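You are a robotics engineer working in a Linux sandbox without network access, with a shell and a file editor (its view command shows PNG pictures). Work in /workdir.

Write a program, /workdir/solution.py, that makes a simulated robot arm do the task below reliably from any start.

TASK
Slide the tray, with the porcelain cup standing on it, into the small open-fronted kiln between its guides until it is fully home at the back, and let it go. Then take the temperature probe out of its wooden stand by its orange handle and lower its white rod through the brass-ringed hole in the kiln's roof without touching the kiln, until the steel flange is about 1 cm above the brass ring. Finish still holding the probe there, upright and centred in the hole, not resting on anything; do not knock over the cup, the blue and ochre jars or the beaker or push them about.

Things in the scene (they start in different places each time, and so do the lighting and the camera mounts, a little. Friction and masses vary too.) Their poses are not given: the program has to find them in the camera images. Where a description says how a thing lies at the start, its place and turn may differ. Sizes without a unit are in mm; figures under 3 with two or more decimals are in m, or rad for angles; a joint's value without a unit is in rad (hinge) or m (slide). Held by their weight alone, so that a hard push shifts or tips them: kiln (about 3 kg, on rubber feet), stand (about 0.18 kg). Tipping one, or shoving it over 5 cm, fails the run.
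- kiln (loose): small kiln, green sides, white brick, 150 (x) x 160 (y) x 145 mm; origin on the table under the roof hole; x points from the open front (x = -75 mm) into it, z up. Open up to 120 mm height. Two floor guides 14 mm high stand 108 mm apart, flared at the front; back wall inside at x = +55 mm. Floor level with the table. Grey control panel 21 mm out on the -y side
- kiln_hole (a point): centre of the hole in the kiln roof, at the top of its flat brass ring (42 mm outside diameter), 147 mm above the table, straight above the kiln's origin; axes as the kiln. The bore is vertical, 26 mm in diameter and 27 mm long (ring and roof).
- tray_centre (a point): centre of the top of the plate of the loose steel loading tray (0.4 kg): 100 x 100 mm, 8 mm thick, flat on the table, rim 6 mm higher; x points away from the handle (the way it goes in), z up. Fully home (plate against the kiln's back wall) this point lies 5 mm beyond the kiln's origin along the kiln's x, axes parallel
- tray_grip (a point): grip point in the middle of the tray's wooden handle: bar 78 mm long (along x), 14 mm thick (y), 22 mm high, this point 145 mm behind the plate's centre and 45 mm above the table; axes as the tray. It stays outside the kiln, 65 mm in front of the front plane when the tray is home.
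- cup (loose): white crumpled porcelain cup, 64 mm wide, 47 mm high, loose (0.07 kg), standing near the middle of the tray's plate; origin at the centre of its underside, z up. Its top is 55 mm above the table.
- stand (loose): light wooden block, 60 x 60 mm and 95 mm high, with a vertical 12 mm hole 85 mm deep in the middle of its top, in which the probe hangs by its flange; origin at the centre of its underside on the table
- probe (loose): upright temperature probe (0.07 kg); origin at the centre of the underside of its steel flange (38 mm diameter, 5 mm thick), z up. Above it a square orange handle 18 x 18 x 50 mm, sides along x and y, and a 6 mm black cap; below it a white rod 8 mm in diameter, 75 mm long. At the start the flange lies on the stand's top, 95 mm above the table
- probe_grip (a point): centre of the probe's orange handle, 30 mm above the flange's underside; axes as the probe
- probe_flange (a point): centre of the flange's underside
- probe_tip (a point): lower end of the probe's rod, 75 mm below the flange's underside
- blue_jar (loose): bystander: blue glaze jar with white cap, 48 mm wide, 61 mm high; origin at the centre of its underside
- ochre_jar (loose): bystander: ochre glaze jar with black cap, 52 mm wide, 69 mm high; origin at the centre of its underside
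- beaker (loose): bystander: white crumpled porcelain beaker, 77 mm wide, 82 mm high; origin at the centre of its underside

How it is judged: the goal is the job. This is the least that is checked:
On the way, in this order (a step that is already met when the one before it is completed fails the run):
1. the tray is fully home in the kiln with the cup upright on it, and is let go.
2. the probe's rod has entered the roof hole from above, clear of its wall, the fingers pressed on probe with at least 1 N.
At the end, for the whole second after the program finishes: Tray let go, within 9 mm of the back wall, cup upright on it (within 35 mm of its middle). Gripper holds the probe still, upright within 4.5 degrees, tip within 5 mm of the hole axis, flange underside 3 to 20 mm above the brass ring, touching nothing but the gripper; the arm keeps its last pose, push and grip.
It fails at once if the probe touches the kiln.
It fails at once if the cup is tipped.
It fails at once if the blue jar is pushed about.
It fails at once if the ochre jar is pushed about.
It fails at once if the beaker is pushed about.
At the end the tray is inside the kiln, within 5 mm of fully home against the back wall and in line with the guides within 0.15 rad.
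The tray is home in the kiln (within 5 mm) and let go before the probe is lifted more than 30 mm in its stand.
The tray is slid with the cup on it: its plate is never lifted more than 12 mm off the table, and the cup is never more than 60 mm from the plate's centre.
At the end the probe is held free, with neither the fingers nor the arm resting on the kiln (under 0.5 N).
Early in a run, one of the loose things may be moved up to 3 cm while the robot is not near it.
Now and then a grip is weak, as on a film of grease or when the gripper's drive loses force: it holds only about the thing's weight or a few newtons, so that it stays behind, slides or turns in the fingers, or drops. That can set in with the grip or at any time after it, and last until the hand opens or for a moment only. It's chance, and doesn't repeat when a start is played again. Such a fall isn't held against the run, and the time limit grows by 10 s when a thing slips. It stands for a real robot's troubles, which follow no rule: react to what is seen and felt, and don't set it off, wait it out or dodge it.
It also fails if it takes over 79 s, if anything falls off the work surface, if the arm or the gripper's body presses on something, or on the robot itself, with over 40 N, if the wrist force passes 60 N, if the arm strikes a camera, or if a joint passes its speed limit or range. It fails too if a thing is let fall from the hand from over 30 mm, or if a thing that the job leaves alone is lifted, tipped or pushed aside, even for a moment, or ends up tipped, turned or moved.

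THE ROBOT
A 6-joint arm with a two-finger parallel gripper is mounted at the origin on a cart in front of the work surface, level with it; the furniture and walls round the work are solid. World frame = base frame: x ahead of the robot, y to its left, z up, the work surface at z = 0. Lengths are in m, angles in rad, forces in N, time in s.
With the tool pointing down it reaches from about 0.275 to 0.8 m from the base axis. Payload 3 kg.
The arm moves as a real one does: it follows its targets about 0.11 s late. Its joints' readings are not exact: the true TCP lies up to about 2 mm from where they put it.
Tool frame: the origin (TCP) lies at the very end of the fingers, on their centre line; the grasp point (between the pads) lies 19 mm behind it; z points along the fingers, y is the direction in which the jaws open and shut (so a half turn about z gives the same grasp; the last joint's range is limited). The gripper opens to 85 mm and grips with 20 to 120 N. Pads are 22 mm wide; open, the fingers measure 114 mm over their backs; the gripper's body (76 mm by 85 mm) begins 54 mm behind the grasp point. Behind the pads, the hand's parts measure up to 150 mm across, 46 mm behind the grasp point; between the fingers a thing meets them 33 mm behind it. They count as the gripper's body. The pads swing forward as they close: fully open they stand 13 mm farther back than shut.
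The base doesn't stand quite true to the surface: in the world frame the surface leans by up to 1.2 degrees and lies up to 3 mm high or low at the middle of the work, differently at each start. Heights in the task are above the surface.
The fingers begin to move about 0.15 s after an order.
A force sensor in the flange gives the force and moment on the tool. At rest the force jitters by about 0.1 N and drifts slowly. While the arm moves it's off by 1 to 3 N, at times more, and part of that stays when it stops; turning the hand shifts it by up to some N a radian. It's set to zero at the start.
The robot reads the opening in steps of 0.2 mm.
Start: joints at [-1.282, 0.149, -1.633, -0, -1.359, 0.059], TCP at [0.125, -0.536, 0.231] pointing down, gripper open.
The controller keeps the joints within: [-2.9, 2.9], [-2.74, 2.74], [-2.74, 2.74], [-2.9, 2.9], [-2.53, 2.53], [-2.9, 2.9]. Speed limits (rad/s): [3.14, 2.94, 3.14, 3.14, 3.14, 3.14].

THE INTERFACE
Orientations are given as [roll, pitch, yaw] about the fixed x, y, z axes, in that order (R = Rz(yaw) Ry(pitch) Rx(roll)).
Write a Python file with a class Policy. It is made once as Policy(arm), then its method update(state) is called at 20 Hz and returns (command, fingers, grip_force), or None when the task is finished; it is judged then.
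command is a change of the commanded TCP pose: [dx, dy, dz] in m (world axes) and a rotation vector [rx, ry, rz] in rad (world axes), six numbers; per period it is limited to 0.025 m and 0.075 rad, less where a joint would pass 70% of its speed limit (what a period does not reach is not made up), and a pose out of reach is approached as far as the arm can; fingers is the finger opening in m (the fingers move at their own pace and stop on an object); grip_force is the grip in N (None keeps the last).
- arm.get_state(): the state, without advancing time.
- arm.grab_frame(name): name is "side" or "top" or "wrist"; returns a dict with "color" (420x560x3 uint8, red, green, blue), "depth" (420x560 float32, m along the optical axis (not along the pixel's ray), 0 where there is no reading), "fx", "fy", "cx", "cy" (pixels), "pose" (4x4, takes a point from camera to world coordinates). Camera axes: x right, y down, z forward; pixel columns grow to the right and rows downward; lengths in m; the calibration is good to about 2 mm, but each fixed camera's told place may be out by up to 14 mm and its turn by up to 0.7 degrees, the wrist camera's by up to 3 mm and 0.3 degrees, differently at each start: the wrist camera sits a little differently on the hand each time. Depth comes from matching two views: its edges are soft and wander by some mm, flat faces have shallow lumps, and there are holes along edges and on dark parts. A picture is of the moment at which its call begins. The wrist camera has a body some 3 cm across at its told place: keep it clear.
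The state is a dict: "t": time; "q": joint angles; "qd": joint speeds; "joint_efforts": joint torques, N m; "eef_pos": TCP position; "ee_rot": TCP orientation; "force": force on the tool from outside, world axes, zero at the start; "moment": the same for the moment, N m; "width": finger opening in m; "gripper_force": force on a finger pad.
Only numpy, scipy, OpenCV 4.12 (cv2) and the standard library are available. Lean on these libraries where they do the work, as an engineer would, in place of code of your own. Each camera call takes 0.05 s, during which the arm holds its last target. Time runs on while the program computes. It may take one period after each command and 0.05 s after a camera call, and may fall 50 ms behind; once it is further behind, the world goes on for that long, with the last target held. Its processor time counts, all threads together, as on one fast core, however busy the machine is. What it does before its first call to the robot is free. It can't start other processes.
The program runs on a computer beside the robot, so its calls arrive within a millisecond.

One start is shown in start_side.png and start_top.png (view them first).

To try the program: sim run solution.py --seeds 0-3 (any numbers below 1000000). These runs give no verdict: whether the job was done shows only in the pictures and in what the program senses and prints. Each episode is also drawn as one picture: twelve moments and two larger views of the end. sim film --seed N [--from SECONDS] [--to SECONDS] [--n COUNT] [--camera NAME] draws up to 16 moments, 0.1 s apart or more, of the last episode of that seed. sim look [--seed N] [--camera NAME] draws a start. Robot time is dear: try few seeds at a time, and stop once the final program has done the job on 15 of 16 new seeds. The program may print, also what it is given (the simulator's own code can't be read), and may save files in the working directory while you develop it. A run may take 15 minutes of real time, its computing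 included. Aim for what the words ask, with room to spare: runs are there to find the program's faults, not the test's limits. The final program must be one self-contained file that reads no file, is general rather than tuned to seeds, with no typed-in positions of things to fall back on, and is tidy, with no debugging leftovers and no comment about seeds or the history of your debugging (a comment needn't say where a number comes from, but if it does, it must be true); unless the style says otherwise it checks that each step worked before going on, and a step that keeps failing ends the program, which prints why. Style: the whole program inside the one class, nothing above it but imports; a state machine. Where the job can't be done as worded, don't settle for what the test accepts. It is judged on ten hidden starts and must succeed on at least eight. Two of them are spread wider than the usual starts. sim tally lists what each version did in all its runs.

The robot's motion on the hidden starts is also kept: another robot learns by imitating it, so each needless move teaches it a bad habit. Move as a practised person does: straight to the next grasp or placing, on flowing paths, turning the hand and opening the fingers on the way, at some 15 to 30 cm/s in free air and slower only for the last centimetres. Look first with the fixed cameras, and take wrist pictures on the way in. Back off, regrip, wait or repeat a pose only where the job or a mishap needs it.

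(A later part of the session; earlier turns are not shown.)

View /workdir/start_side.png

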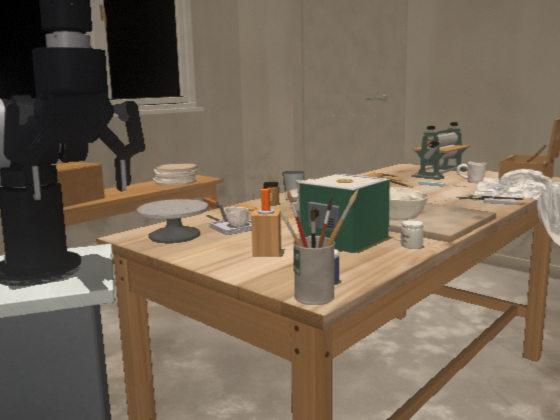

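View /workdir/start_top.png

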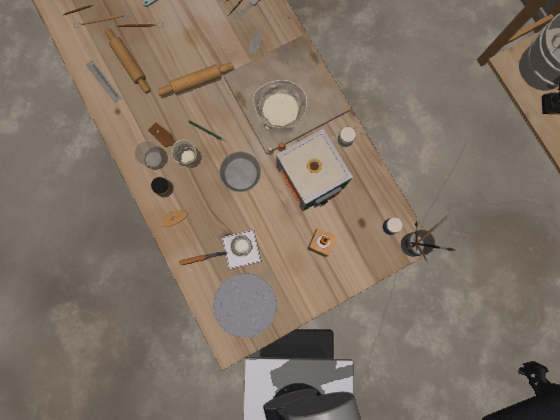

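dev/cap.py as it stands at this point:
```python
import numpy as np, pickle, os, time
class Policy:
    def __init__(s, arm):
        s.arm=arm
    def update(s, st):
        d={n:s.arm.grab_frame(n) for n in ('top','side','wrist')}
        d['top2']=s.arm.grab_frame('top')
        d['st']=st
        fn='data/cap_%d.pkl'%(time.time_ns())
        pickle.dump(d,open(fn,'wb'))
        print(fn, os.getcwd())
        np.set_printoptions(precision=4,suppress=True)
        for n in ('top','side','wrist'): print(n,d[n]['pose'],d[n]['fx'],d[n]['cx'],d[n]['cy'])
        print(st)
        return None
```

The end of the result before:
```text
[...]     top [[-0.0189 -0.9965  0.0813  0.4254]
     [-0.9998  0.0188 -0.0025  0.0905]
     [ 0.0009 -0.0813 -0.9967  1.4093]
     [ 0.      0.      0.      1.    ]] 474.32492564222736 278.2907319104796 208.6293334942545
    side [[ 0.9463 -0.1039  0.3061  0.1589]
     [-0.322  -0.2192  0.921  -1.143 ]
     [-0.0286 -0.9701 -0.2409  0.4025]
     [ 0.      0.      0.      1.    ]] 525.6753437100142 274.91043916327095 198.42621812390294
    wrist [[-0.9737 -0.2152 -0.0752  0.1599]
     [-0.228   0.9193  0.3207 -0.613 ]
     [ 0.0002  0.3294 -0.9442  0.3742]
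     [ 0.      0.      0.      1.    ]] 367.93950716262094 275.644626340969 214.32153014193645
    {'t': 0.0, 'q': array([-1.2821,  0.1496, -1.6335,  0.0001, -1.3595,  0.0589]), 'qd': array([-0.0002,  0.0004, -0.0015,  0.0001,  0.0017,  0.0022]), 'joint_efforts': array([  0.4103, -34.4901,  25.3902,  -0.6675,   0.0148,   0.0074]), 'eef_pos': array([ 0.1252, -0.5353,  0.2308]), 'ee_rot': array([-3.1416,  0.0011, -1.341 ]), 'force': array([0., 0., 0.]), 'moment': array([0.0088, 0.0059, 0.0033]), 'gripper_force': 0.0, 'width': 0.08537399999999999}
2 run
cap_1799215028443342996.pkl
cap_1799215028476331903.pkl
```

```bash
cd /workdir; sim run dev/cap.py --seeds 2-11 | grep -c pkl; i=0; for f in $(ls data/cap_*); do echo $f; done
cat > dev/u.py <<'E'
import numpy as np, cv2, pickle, glob
np.set_printoptions(precision=4,suppress=True,linewidth=160)
def cloud(f):
    d=f['depth'];v,u=np.mgrid[:420,:560]
    P=np.stack([(u-f['cx'])/f['fx']*d,(v-f['cy'])/f['fy']*d,d],-1)
    return P@f['pose'][:3,:3].T+f['pose'][:3,3]
def hm(z,lo=-.01,hi=.16):
    return cv2.applyColorMap(np.clip((z-lo)/(hi-lo)*255,0,255).astype(np.uint8),cv2.COLORMAP_TURBO)
def caps(): return [pickle.load(open(f,'rb')) for f in sorted(glob.glob('/workdir/data/cap_*'))]
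E
cd dev; python3 -c "
from u import *
C=caps();o=[]
for c in C[:2]:
    f=c['top'];P=cloud(f);h=hm(P[...,2]);h[f['depth']==0]=0
    o.append(np.hstack([cv2.resize(x[90:350,130:470],None,fx=3,fy=3,interpolation=cv2.INTER_NEAREST) for x in (f['color'][...,::-1],h)]))
cv2.imwrite('../m.png',np.vstack(o))"
```

View /workdir/m.png

```text
10
data/cap_1799215028443342996.pkl
data/cap_1799215028476331903.pkl
data/cap_1799215046027127093.pkl
data/cap_1799215046200389170.pkl
data/cap_1799215046272553564.pkl
data/cap_1799215046762611680.pkl
data/cap_1799215054611231390.pkl
data/cap_1799215054773911673.pkl
data/cap_1799215055062266806.pkl
data/cap_1799215055866391120.pkl
data/cap_1799215061048239435.pkl
data/cap_1799215061132170760.pkl
```

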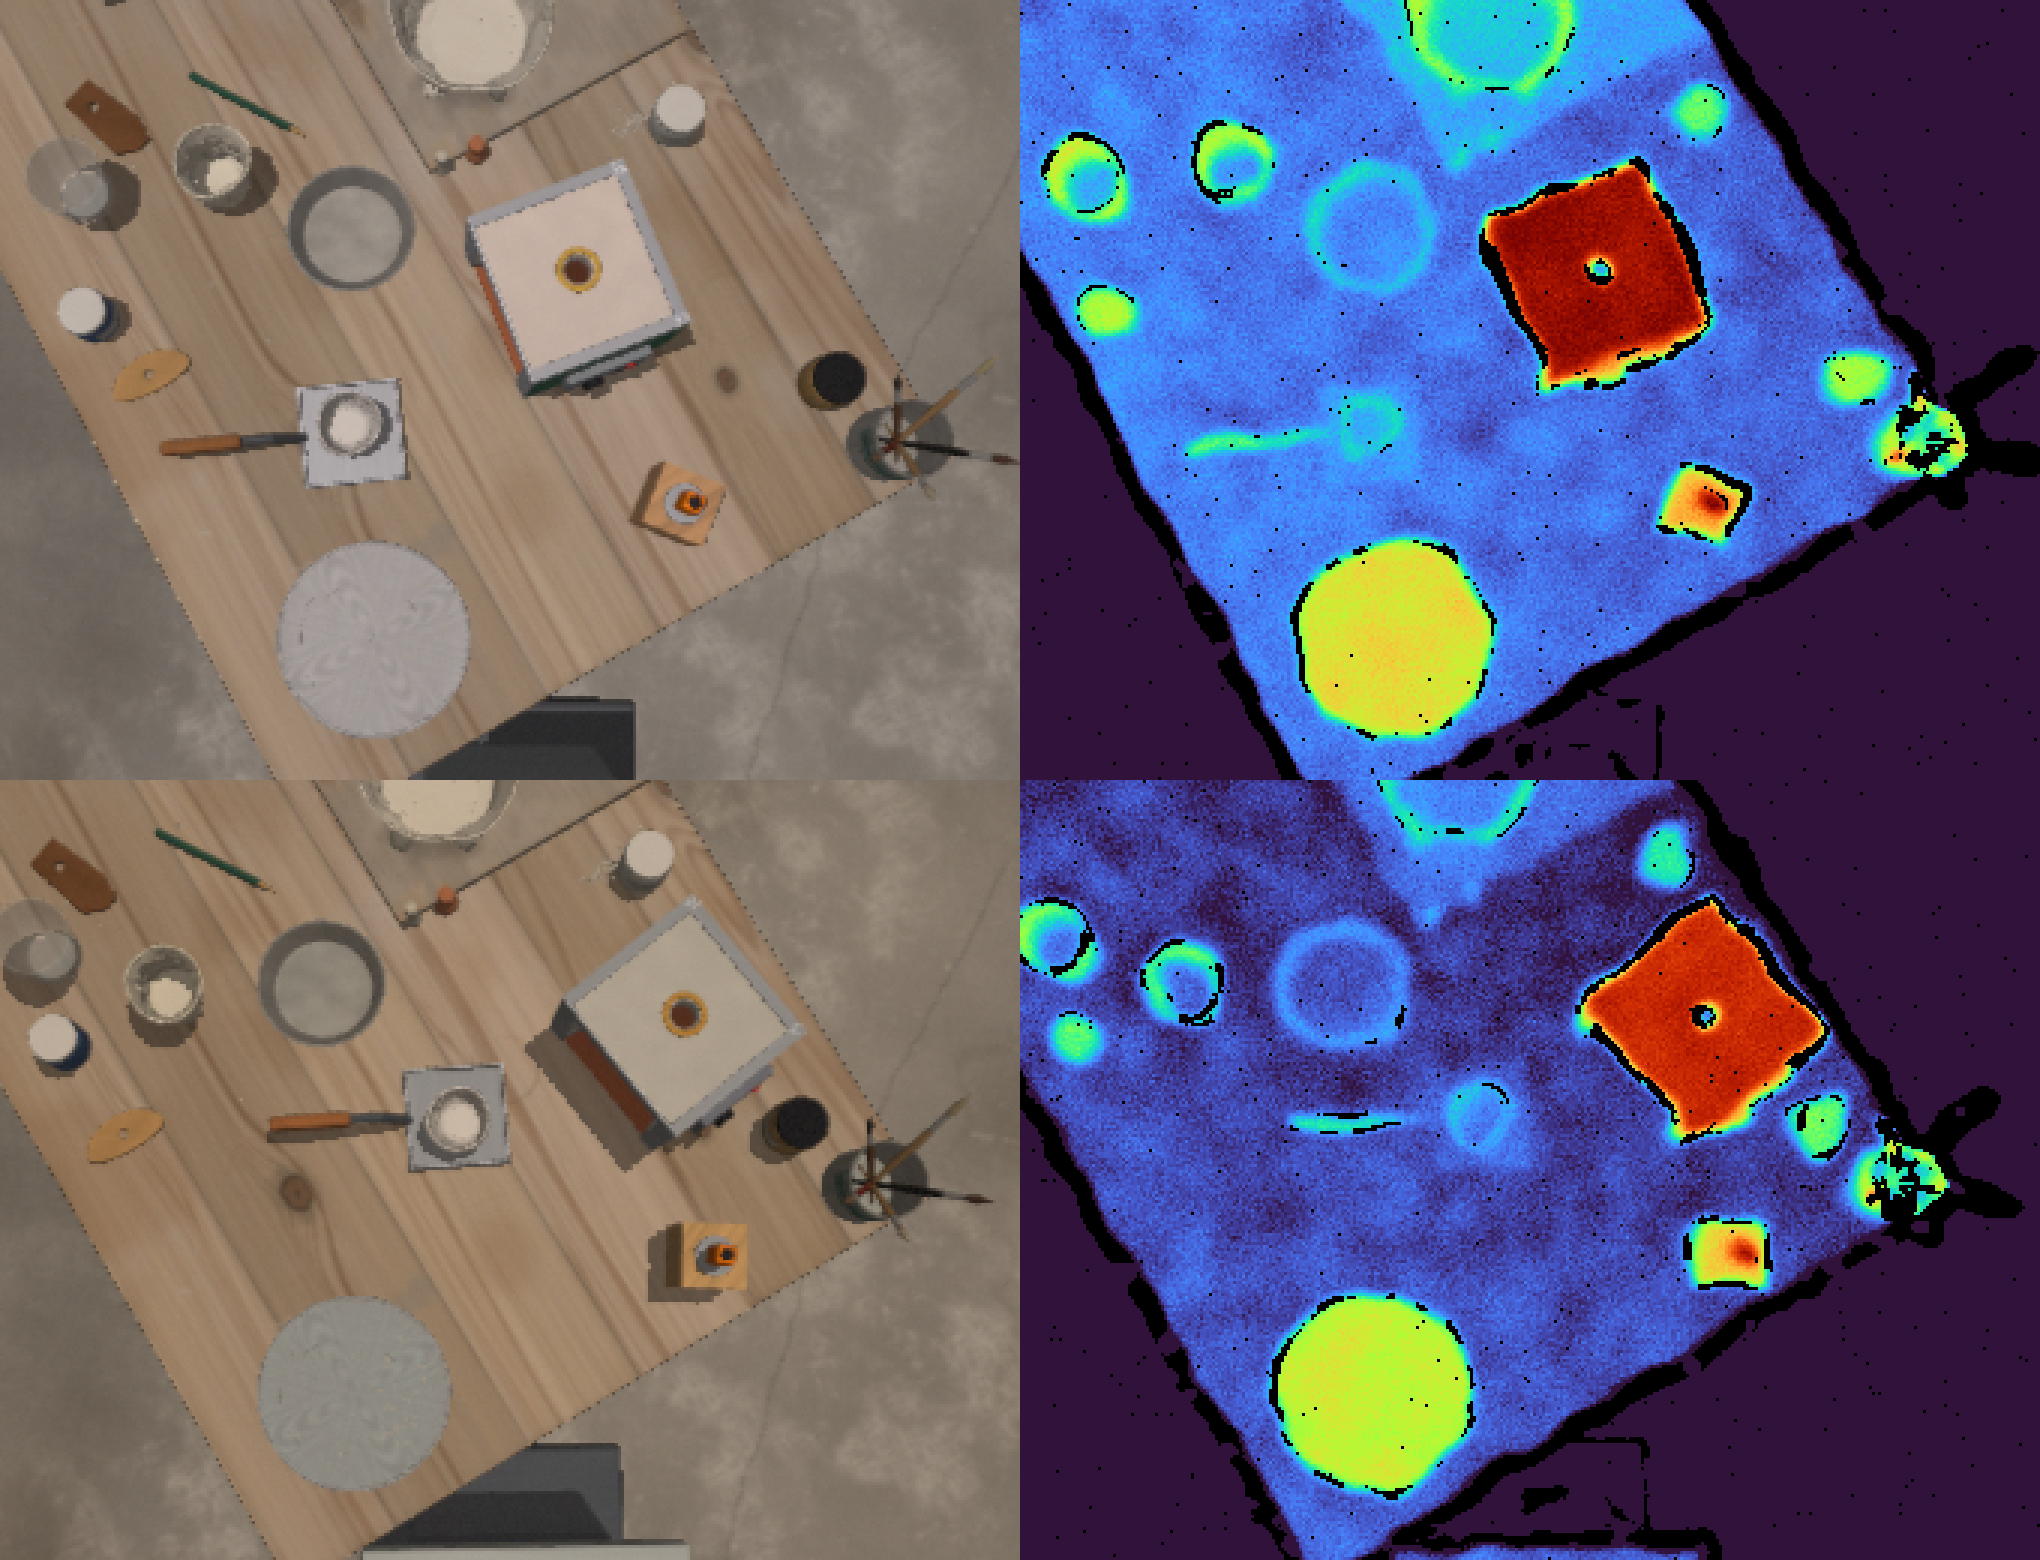

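```bash
cd /workdir/dev; python3 -c "
from u import *
C=caps();o=[]
for c in C:
    f=c['top'];P=cloud(f)
    ok=(f['depth']>0)&(abs(P[...,2])<.04)&(P[...,0]>.25)&(P[...,0]<.9)
    Q=P[ok];A=np.c_[Q[:,:2],np.ones(len(Q))];m=abs(Q[:,2]-np.median(Q[:,2]))<.015
    for t in (.01,.006,.005,.005):
        w=np.linalg.lstsq(A[m],Q[m,2],rcond=None)[0];m=abs(A@w-Q[:,2])<t
    print(w,w@[.5,0,1])
    X,Y=np.meshgrid(.85-np.arange(520)*.00125,.45-np.arange(640)*.00125,indexing='ij')
    W=np.stack([X,Y,X*w[0]+Y*w[1]+w[2]+.04],-1);c_=(W-f['pose'][:3,3])@f['pose'][:3,:3]
    im=cv2.remap(f['color'][...,::-1],(c_[...,0]/c_[...,2]*f['fx']+f['cx']).astype('f'),(c_[...,1]/c_[...,2]*f['fy']+f['cy']).astype('f'),1)
    for x in np.arange(.3,.85,.1):
        for y in np.arange(-.3,.45,.1): cv2.circle(im,(int((.45-y)/.00125),int((.85-x)/.00125)),2,(0,0,255) if abs(y)<.01 or abs(x-.5)<.01 else (255,0,0),-1)
    o.append(im)
cv2.imwrite('../m.png',np.vstack([np.hstack(o[i:i+3]) for i in range(0,12,3)]))"
```

View /workdir/m.png

```text
[-0.004   0.0123  0.0147] 0.012677773393021391
[-0.0154  0.0069  0.0094] 0.0017064481019303012
[ 0.0163 -0.0028 -0.0132] -0.005087216718244931
[-0.0169 -0.003  -0.002 ] -0.010506167305329942
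[0.0046 0.0191 0.0046] 0.00689145775240823
[-0.0014  0.0175 -0.0123] -0.013020795195619779
[-0.0093 -0.0034  0.0106] 0.005892264973677585
[-0.0068 -0.0005  0.0068] 0.003413709710628879
[ 0.0204  0.0162 -0.0126] -0.0024014459720181174
[-0.0073 -0.0094  0.001 ] -0.0026997398877316317
[ 0.0033 -0.0077 -0.003 ] -0.001341575751407363
[-0.0125  0.0172  0.0058] -0.0005041243409362487
```

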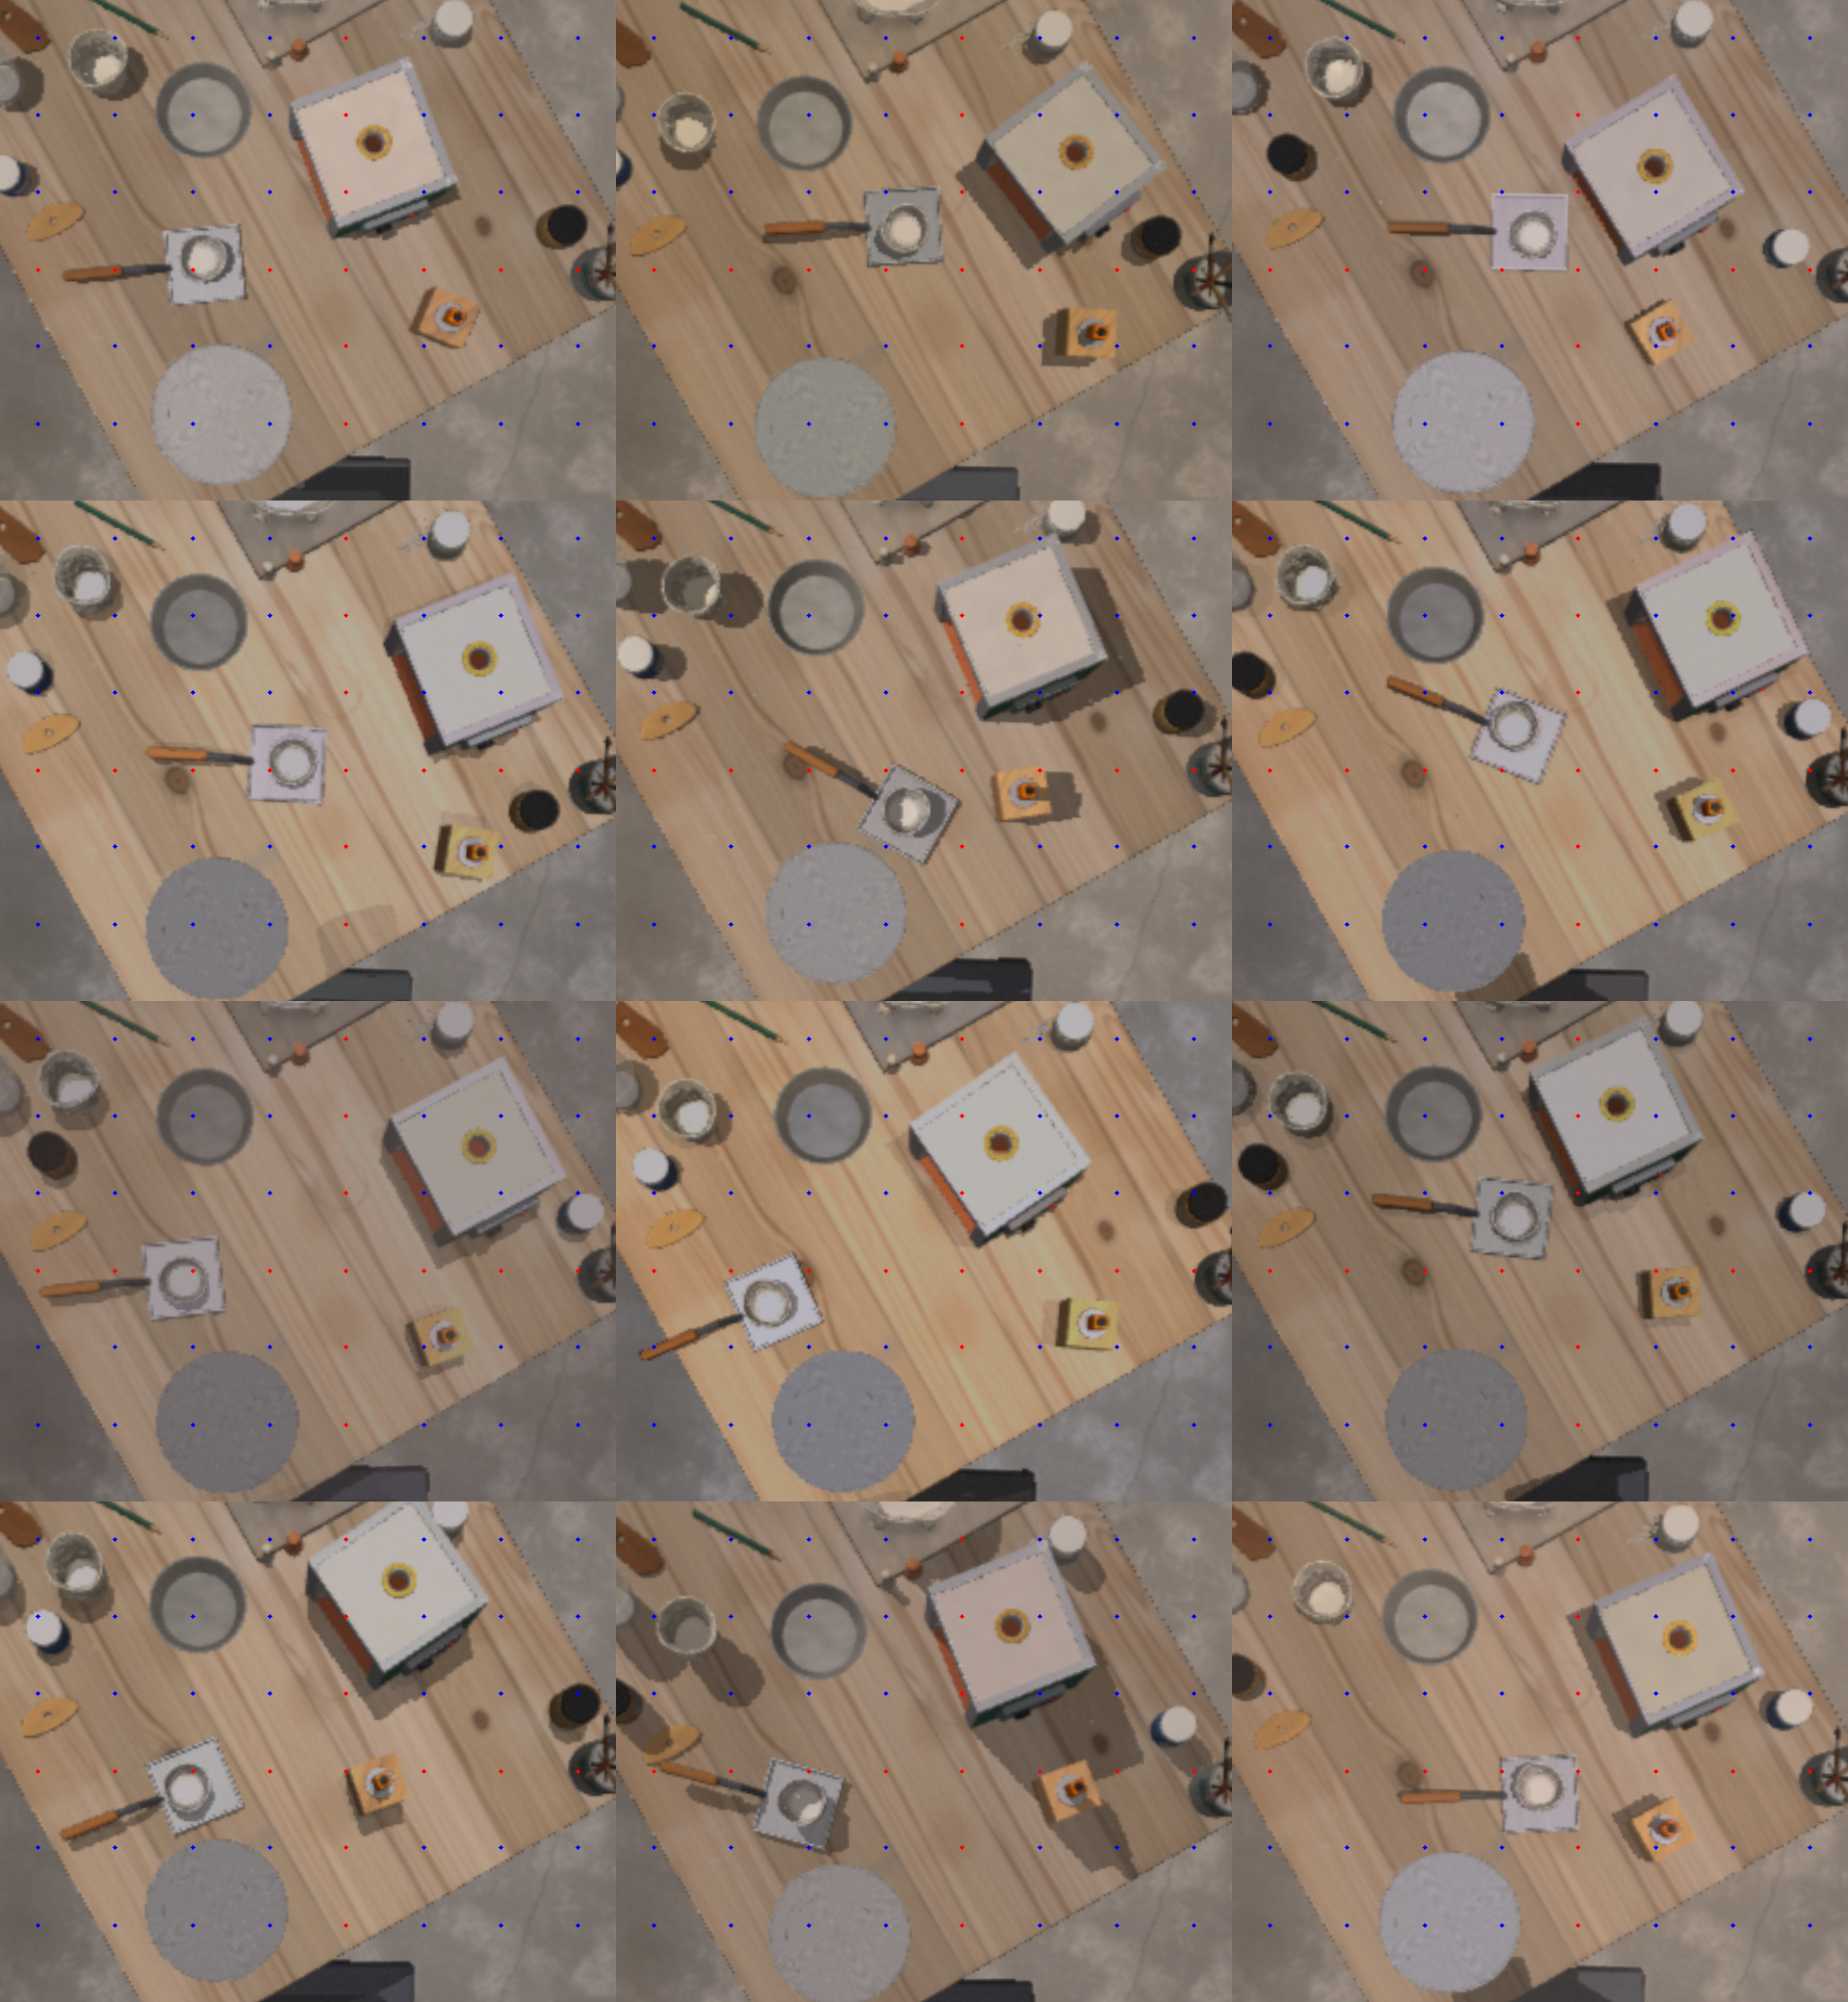

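```bash
cd /workdir; cat > dev/fly.py <<'E'
import numpy as np, pickle
from scipy.spatial.transform import Rotation as R
class Policy:
    def __init__(s, arm):
        s.arm=arm; s.g=s.run(); s.fr=[]; s.log=[]
    def update(s, st):
        s.st=st
        r=next(s.g,None)
        s.log.append((st,getattr(s,'c',None)))
        if r is None: pickle.dump((s.fr,s.log),open('data/fly.pkl','wb'))
        return r
    def snap(s,n='wrist'):
        st=s.arm.get_state();f=s.arm.grab_frame(n);f['st']=st;f['n']=n;s.fr.append(f)
    def go(s,p,T,w=.085,every=0):
        a=s.c.copy();n=int(T*20)
        for i in range(1,n+1):
            u=i/n;u=u*u*(3-2*u);c=a+(np.array(p)-a)*u;d=c-s.c;s.c=c
            if every and i%every==0:s.snap()
            yield [d[0],d[1],d[2],0,0,d[3]],w,40
    def run(s):
        s.c=np.r_[s.st['eef_pos'],s.st['ee_rot'][2]]
        s.snap('top')
        yield from s.go([.55,-.1,.27,.3],2.5)
        yield from s.go(s.c,.5); s.snap()
        yield from s.go([.5,.325,.2,1.67],2.2,every=11)
        yield from s.go([.5,.325,.1,1.67],1,w=.05)
        yield from s.go(s.c,.5,w=.05); s.snap(); s.snap('top')
        yield from s.go([.5,.325,.22,1.67],1)
        yield from s.go([.44,-.125,.22,1.67],2)
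        yield from s.go(s.c,.5); s.snap()
        yield from s.go([.44,-.125,.17,1.67],.6,w=.05)
        yield from s.go(s.c,.5,w=.05); s.snap()
        yield from s.go([.44,-.125,.24,1.67],.6)
        yield from s.go([.65,-.03,.25,1.67],1.4,w=.018)
        yield from s.go(s.c,.7,w=.018); s.snap(); s.snap('side'); s.snap('top')
E
sim run dev/fly.py --seeds 0; cd dev; python3 -c "
from u import *
fr,log=pickle.load(open('../data/fly.pkl','rb'))
for st,c in log[::6]: print(round(st['t'],2),c,np.r_[st['eef_pos'],st['ee_rot'][2]]-c,st['ee_rot'][:2],st['force'].round(1),round(st['width'],4))
o=[f['color'][...,::-1] for f in fr[1:]]
print(len(o))
o+=[o[0]*0]*3
cv2.imwrite('../m.png',np.vstack([np.hstack(o[i:i+3]) for i in range(0,12,3)]))
o=[hm(cloud(f)[...,2])*(f['depth']>0)[...,None].astype('uint8') for f in fr[1:]]
cv2.imwrite('../m2.png',np.vstack([np.hstack(o[i:i+3]) for i in range(0,12,3)]))
"
```

View /workdir/m.png

View /workdir/m2.png

```text
seed 0: ran (15.95 s)
  peaks (forces smoothed over 0.04 s; joint_speed as a share of its limit): {'wrist_N': 1.38, 'joint_speed': 0.25}
seed 0 drawn, picture: /workdir/pics/film_13_0.png
1 run
0.0 [ 0.1258 -0.5348  0.2308 -1.3391] [-0.0005 -0.0005 -0.     -0.0019] [-3.1416  0.0011] [0. 0. 0.] 0.0854
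0.35 [ 0.1479 -0.5121  0.2328 -1.2535] [-0.0161 -0.0176 -0.0008 -0.0607] [-3.1415 -0.0003] [-1.   0.5  0.5] 0.085
0.65 [ 0.1965 -0.4623  0.2373 -1.0659] [-0.0271 -0.0289 -0.0018 -0.1056] [-3.1415 -0.0018] [-1.8  0.8  0.3] 0.085
0.95 [ 0.2626 -0.3945  0.2434 -0.8102] [-0.0347 -0.0381 -0.0023 -0.1378] [ 3.1413 -0.0048] [-3.3 -0.9 -0.7] 0.085
1.25 [ 0.3376 -0.3176  0.2504 -0.5205] [-0.0382 -0.0419 -0.0022 -0.1521] [ 3.1409 -0.0059] [-4.2 -1.1  0.1] 0.085
1.55 [ 0.4126 -0.2408  0.2573 -0.2308] [-0.0402 -0.0387 -0.0034 -0.1481] [ 3.1409 -0.0037] [-5.3 -0.5 -0.5] 0.085
1.85 [ 0.4788 -0.173   0.2634  0.0249] [-0.0346 -0.0334 -0.001  -0.1262] [ 3.1398 -0.007 ] [-4.9 -2.7 -0.8] 0.085
2.15 [ 0.5274 -0.1232  0.2679  0.2125] [-0.0246 -0.0229  0.0002 -0.087 ] [ 3.1393 -0.0066] [-6.9 -2.6 -0.6] 0.085
2.45 [ 0.5495 -0.1005  0.27    0.2981] [-0.009  -0.0079  0.001  -0.0306] [ 3.1402 -0.0035] [-6.5 -3.4 -0.4] 0.085
2.75 [ 0.55 -0.1   0.27  0.3 ] [-0.0004 -0.0001  0.0003 -0.0001] [-3.1414  0.0001] [-6.9 -4.6 -0.6] 0.085
3.05 [ 0.5499 -0.0994  0.2699  0.3021] [ 0.     -0.0008  0.001  -0.002 ] [ 3.1414 -0.0007] [-6.  -4.5 -0.7] 0.085
3.4 [ 0.5466 -0.0712  0.2652  0.393 ] [ 0.0038 -0.0195  0.0042 -0.0598] [-3.1406  0.002 ] [-6.9 -5.3  0.6] 0.085
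3.75 [ 0.5395 -0.0106  0.2553  0.5881] [ 0.0035 -0.0302  0.0052 -0.097 ] [-3.1403  0.0022] [-6.6 -6.2 -1.1] 0.085
4.05 [0.5301 0.0693 0.2421 0.8458] [ 0.005  -0.0425  0.0074 -0.1354] [-3.1407  0.0012] [-6.1 -6.6 -0.5] 0.085
4.4 [0.5199 0.1557 0.2279 1.1242] [ 0.0052 -0.0425  0.0124 -0.1352] [ 3.1367 -0.0057] [-6.2 -8.6 -0. ] 0.085
4.7 [0.5105 0.2356 0.2147 1.3819] [ 0.0012 -0.0413  0.0078 -0.1265] [-3.1407  0.0007] [-5.2 -9.6  0.3] 0.085
5.05 [0.5034 0.2962 0.2048 1.577 ] [ 0.0014 -0.029   0.0062 -0.0881] [ 3.1414 -0.0002] [ -3.8 -10.2  -0.7] 0.085
5.35 [0.5001 0.3244 0.2001 1.6679] [ 0.0004 -0.0104  0.0023 -0.0323] [-3.1412  0.0001] [-3.  -9.5  0.8] 0.085
5.7 [0.5    0.325  0.1844 1.67  ] [ 0.0011  0.0006  0.0147 -0.    ] [ 3.1383 -0.002 ] [ -3.2 -10.7  -0.5] 0.0794
6.0 [0.5    0.325  0.1425 1.67  ] [0.001  0.0005 0.0239 0.0001] [ 3.1394 -0.0014] [-2.  -9.1 -0.2] 0.05
6.3 [0.5    0.325  0.1061 1.67  ] [ 0.0001 -0.0002  0.0162  0.0001] [-3.1413  0.0001] [ -3.7 -10.   -0.1] 0.05
6.6 [0.5   0.325 0.1   1.67 ] [-0.0002 -0.0004  0.0006  0.0001] [-3.1406  0.0005] [ -3.  -10.   -0.1] 0.05
6.9 [0.5   0.325 0.1   1.67 ] [ 0.0001 -0.0002  0.0004  0.0001] [-3.1414  0.    ] [-3.4 -9.5  0.1] 0.05
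7.3 [0.5    0.325  0.1188 1.67  ] [-0.0002 -0.0004 -0.0183  0.0001] [-3.1406  0.0005] [-2.7 -9.7 -0.7] 0.0558
7.6 [0.5   0.325 0.169 1.67 ] [-0.0008 -0.0009 -0.0287  0.0001] [-3.1387  0.0016] [-2.2 -9.8 -0.9] 0.085
7.9 [0.5    0.325  0.2127 1.67  ] [-0.0002 -0.0004 -0.0198  0.0001] [-3.1411  0.0002] [-2.7 -9.  -0.2] 0.085
8.2 [0.499  0.3178 0.22   1.67  ] [ 0.001   0.007  -0.      0.0001] [ 3.1409 -0.0005] [ -2.9 -10.1  -0.3] 0.085
8.5 [0.4923 0.2669 0.22   1.67  ] [0.0018 0.0327 0.0016 0.0069] [-3.1382  0.0018] [-2.6 -8.5 -0.6] 0.085
8.8 [0.481  0.1826 0.22   1.67  ] [0.0044 0.0471 0.0015 0.0057] [-3.1382  0.0013] [-2.1 -8.9 -0.9] 0.085
9.1 [0.4678 0.0831 0.22   1.67  ] [0.0055 0.0533 0.0018 0.0063] [-3.1386  0.0007] [-3.2 -9.7 -0.9] 0.085
9.4 [ 0.4549 -0.0133  0.22    1.67  ] [0.0061 0.0502 0.0022 0.006 ] [-3.1415 -0.0001] [ -4.  -10.4   0.4] 0.085
9.7 [ 0.4449 -0.0885  0.22    1.67  ] [0.0053 0.0372 0.0024 0.0045] [3.1393 0.0003] [-2.6 -9.8 -0.7] 0.085
10.0 [ 0.4401 -0.1242  0.22    1.67  ] [-0.0005  0.0148  0.0024  0.0022] [3.1394 0.0006] [-3.3 -9.7 -0.8] 0.085
10.3 [ 0.44  -0.125  0.22   1.67 ] [-0.0014  0.0005  0.0008  0.0004] [-3.1398 -0.0006] [ -2.6 -10.3  -0.2] 0.085
10.6 [ 0.44  -0.125  0.219  1.67 ] [-0.0002  0.0002  0.0015  0.0009] [-3.141  -0.0003] [-2.7 -9.3 -0. ] 0.085
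10.95 [ 0.44   -0.125   0.1888  1.67  ] [ 0.0039 -0.0011  0.0227 -0.0001] [3.1325 0.0028] [ -1.7 -10.2   0.2] 0.0658
11.25 [ 0.44  -0.125  0.17   1.67 ] [ 0.0001 -0.0005  0.0048 -0.0005] [-3.1411 -0.0002] [-3.4 -9.9 -0.4] 0.05
11.55 [ 0.44  -0.125  0.17   1.67 ] [ 0.0002 -0.0005  0.0005 -0.0005] [-3.1415 -0.0001] [-3.  -9.4 -0.2] 0.05
11.9 [ 0.44   -0.125   0.1809  1.67  ] [ 0.0002 -0.0005 -0.0104 -0.0005] [-3.1415 -0.0001] [-3.  -9.6 -0.4] 0.05
12.2 [ 0.44   -0.125   0.2291  1.67  ] [-0.0019 -0.0001 -0.0286 -0.0005] [-3.1345 -0.0023] [-2.9 -9.9  0.8] 0.0833
12.5 [ 0.4467 -0.122   0.2403  1.67  ] [-0.0067 -0.0035 -0.0023 -0.0005] [-3.1405 -0.0004] [-2.  -9.5  0.2] 0.085
12.8 [ 0.4911 -0.1019  0.2424  1.67  ] [-0.0263 -0.0142  0.0018 -0.0039] [3.1361 0.0014] [-3.4 -9.6 -0.5] 0.0512
13.1 [ 0.5562 -0.0724  0.2455  1.67  ] [-0.034  -0.0175  0.0009 -0.0022] [3.1376 0.0008] [-3.1 -9.2 -1.3] 0.018
13.4 [ 0.6172 -0.0448  0.2484  1.67  ] [-0.029  -0.0153  0.0011 -0.0014] [3.1378 0.0005] [-4.  -9.5 -0.5] 0.018
13.7 [ 0.6492 -0.0304  0.25    1.67  ] [-0.0113 -0.0071  0.0012 -0.0007] [3.1386 0.0002] [ -2.7 -10.1  -0.6] 0.018
14.0 [ 0.65 -0.03  0.25  1.67] [-0.0002 -0.0008  0.0004 -0.0004] [ 3.1416 -0.0001] [-3.8 -9.3  0.1] 0.018
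14.3 [ 0.65 -0.03  0.25  1.67] [-0.0003 -0.0004  0.0004 -0.0001] [-3.1413 -0.0001] [-3.8 -9.5  0. ] 0.018
12
```

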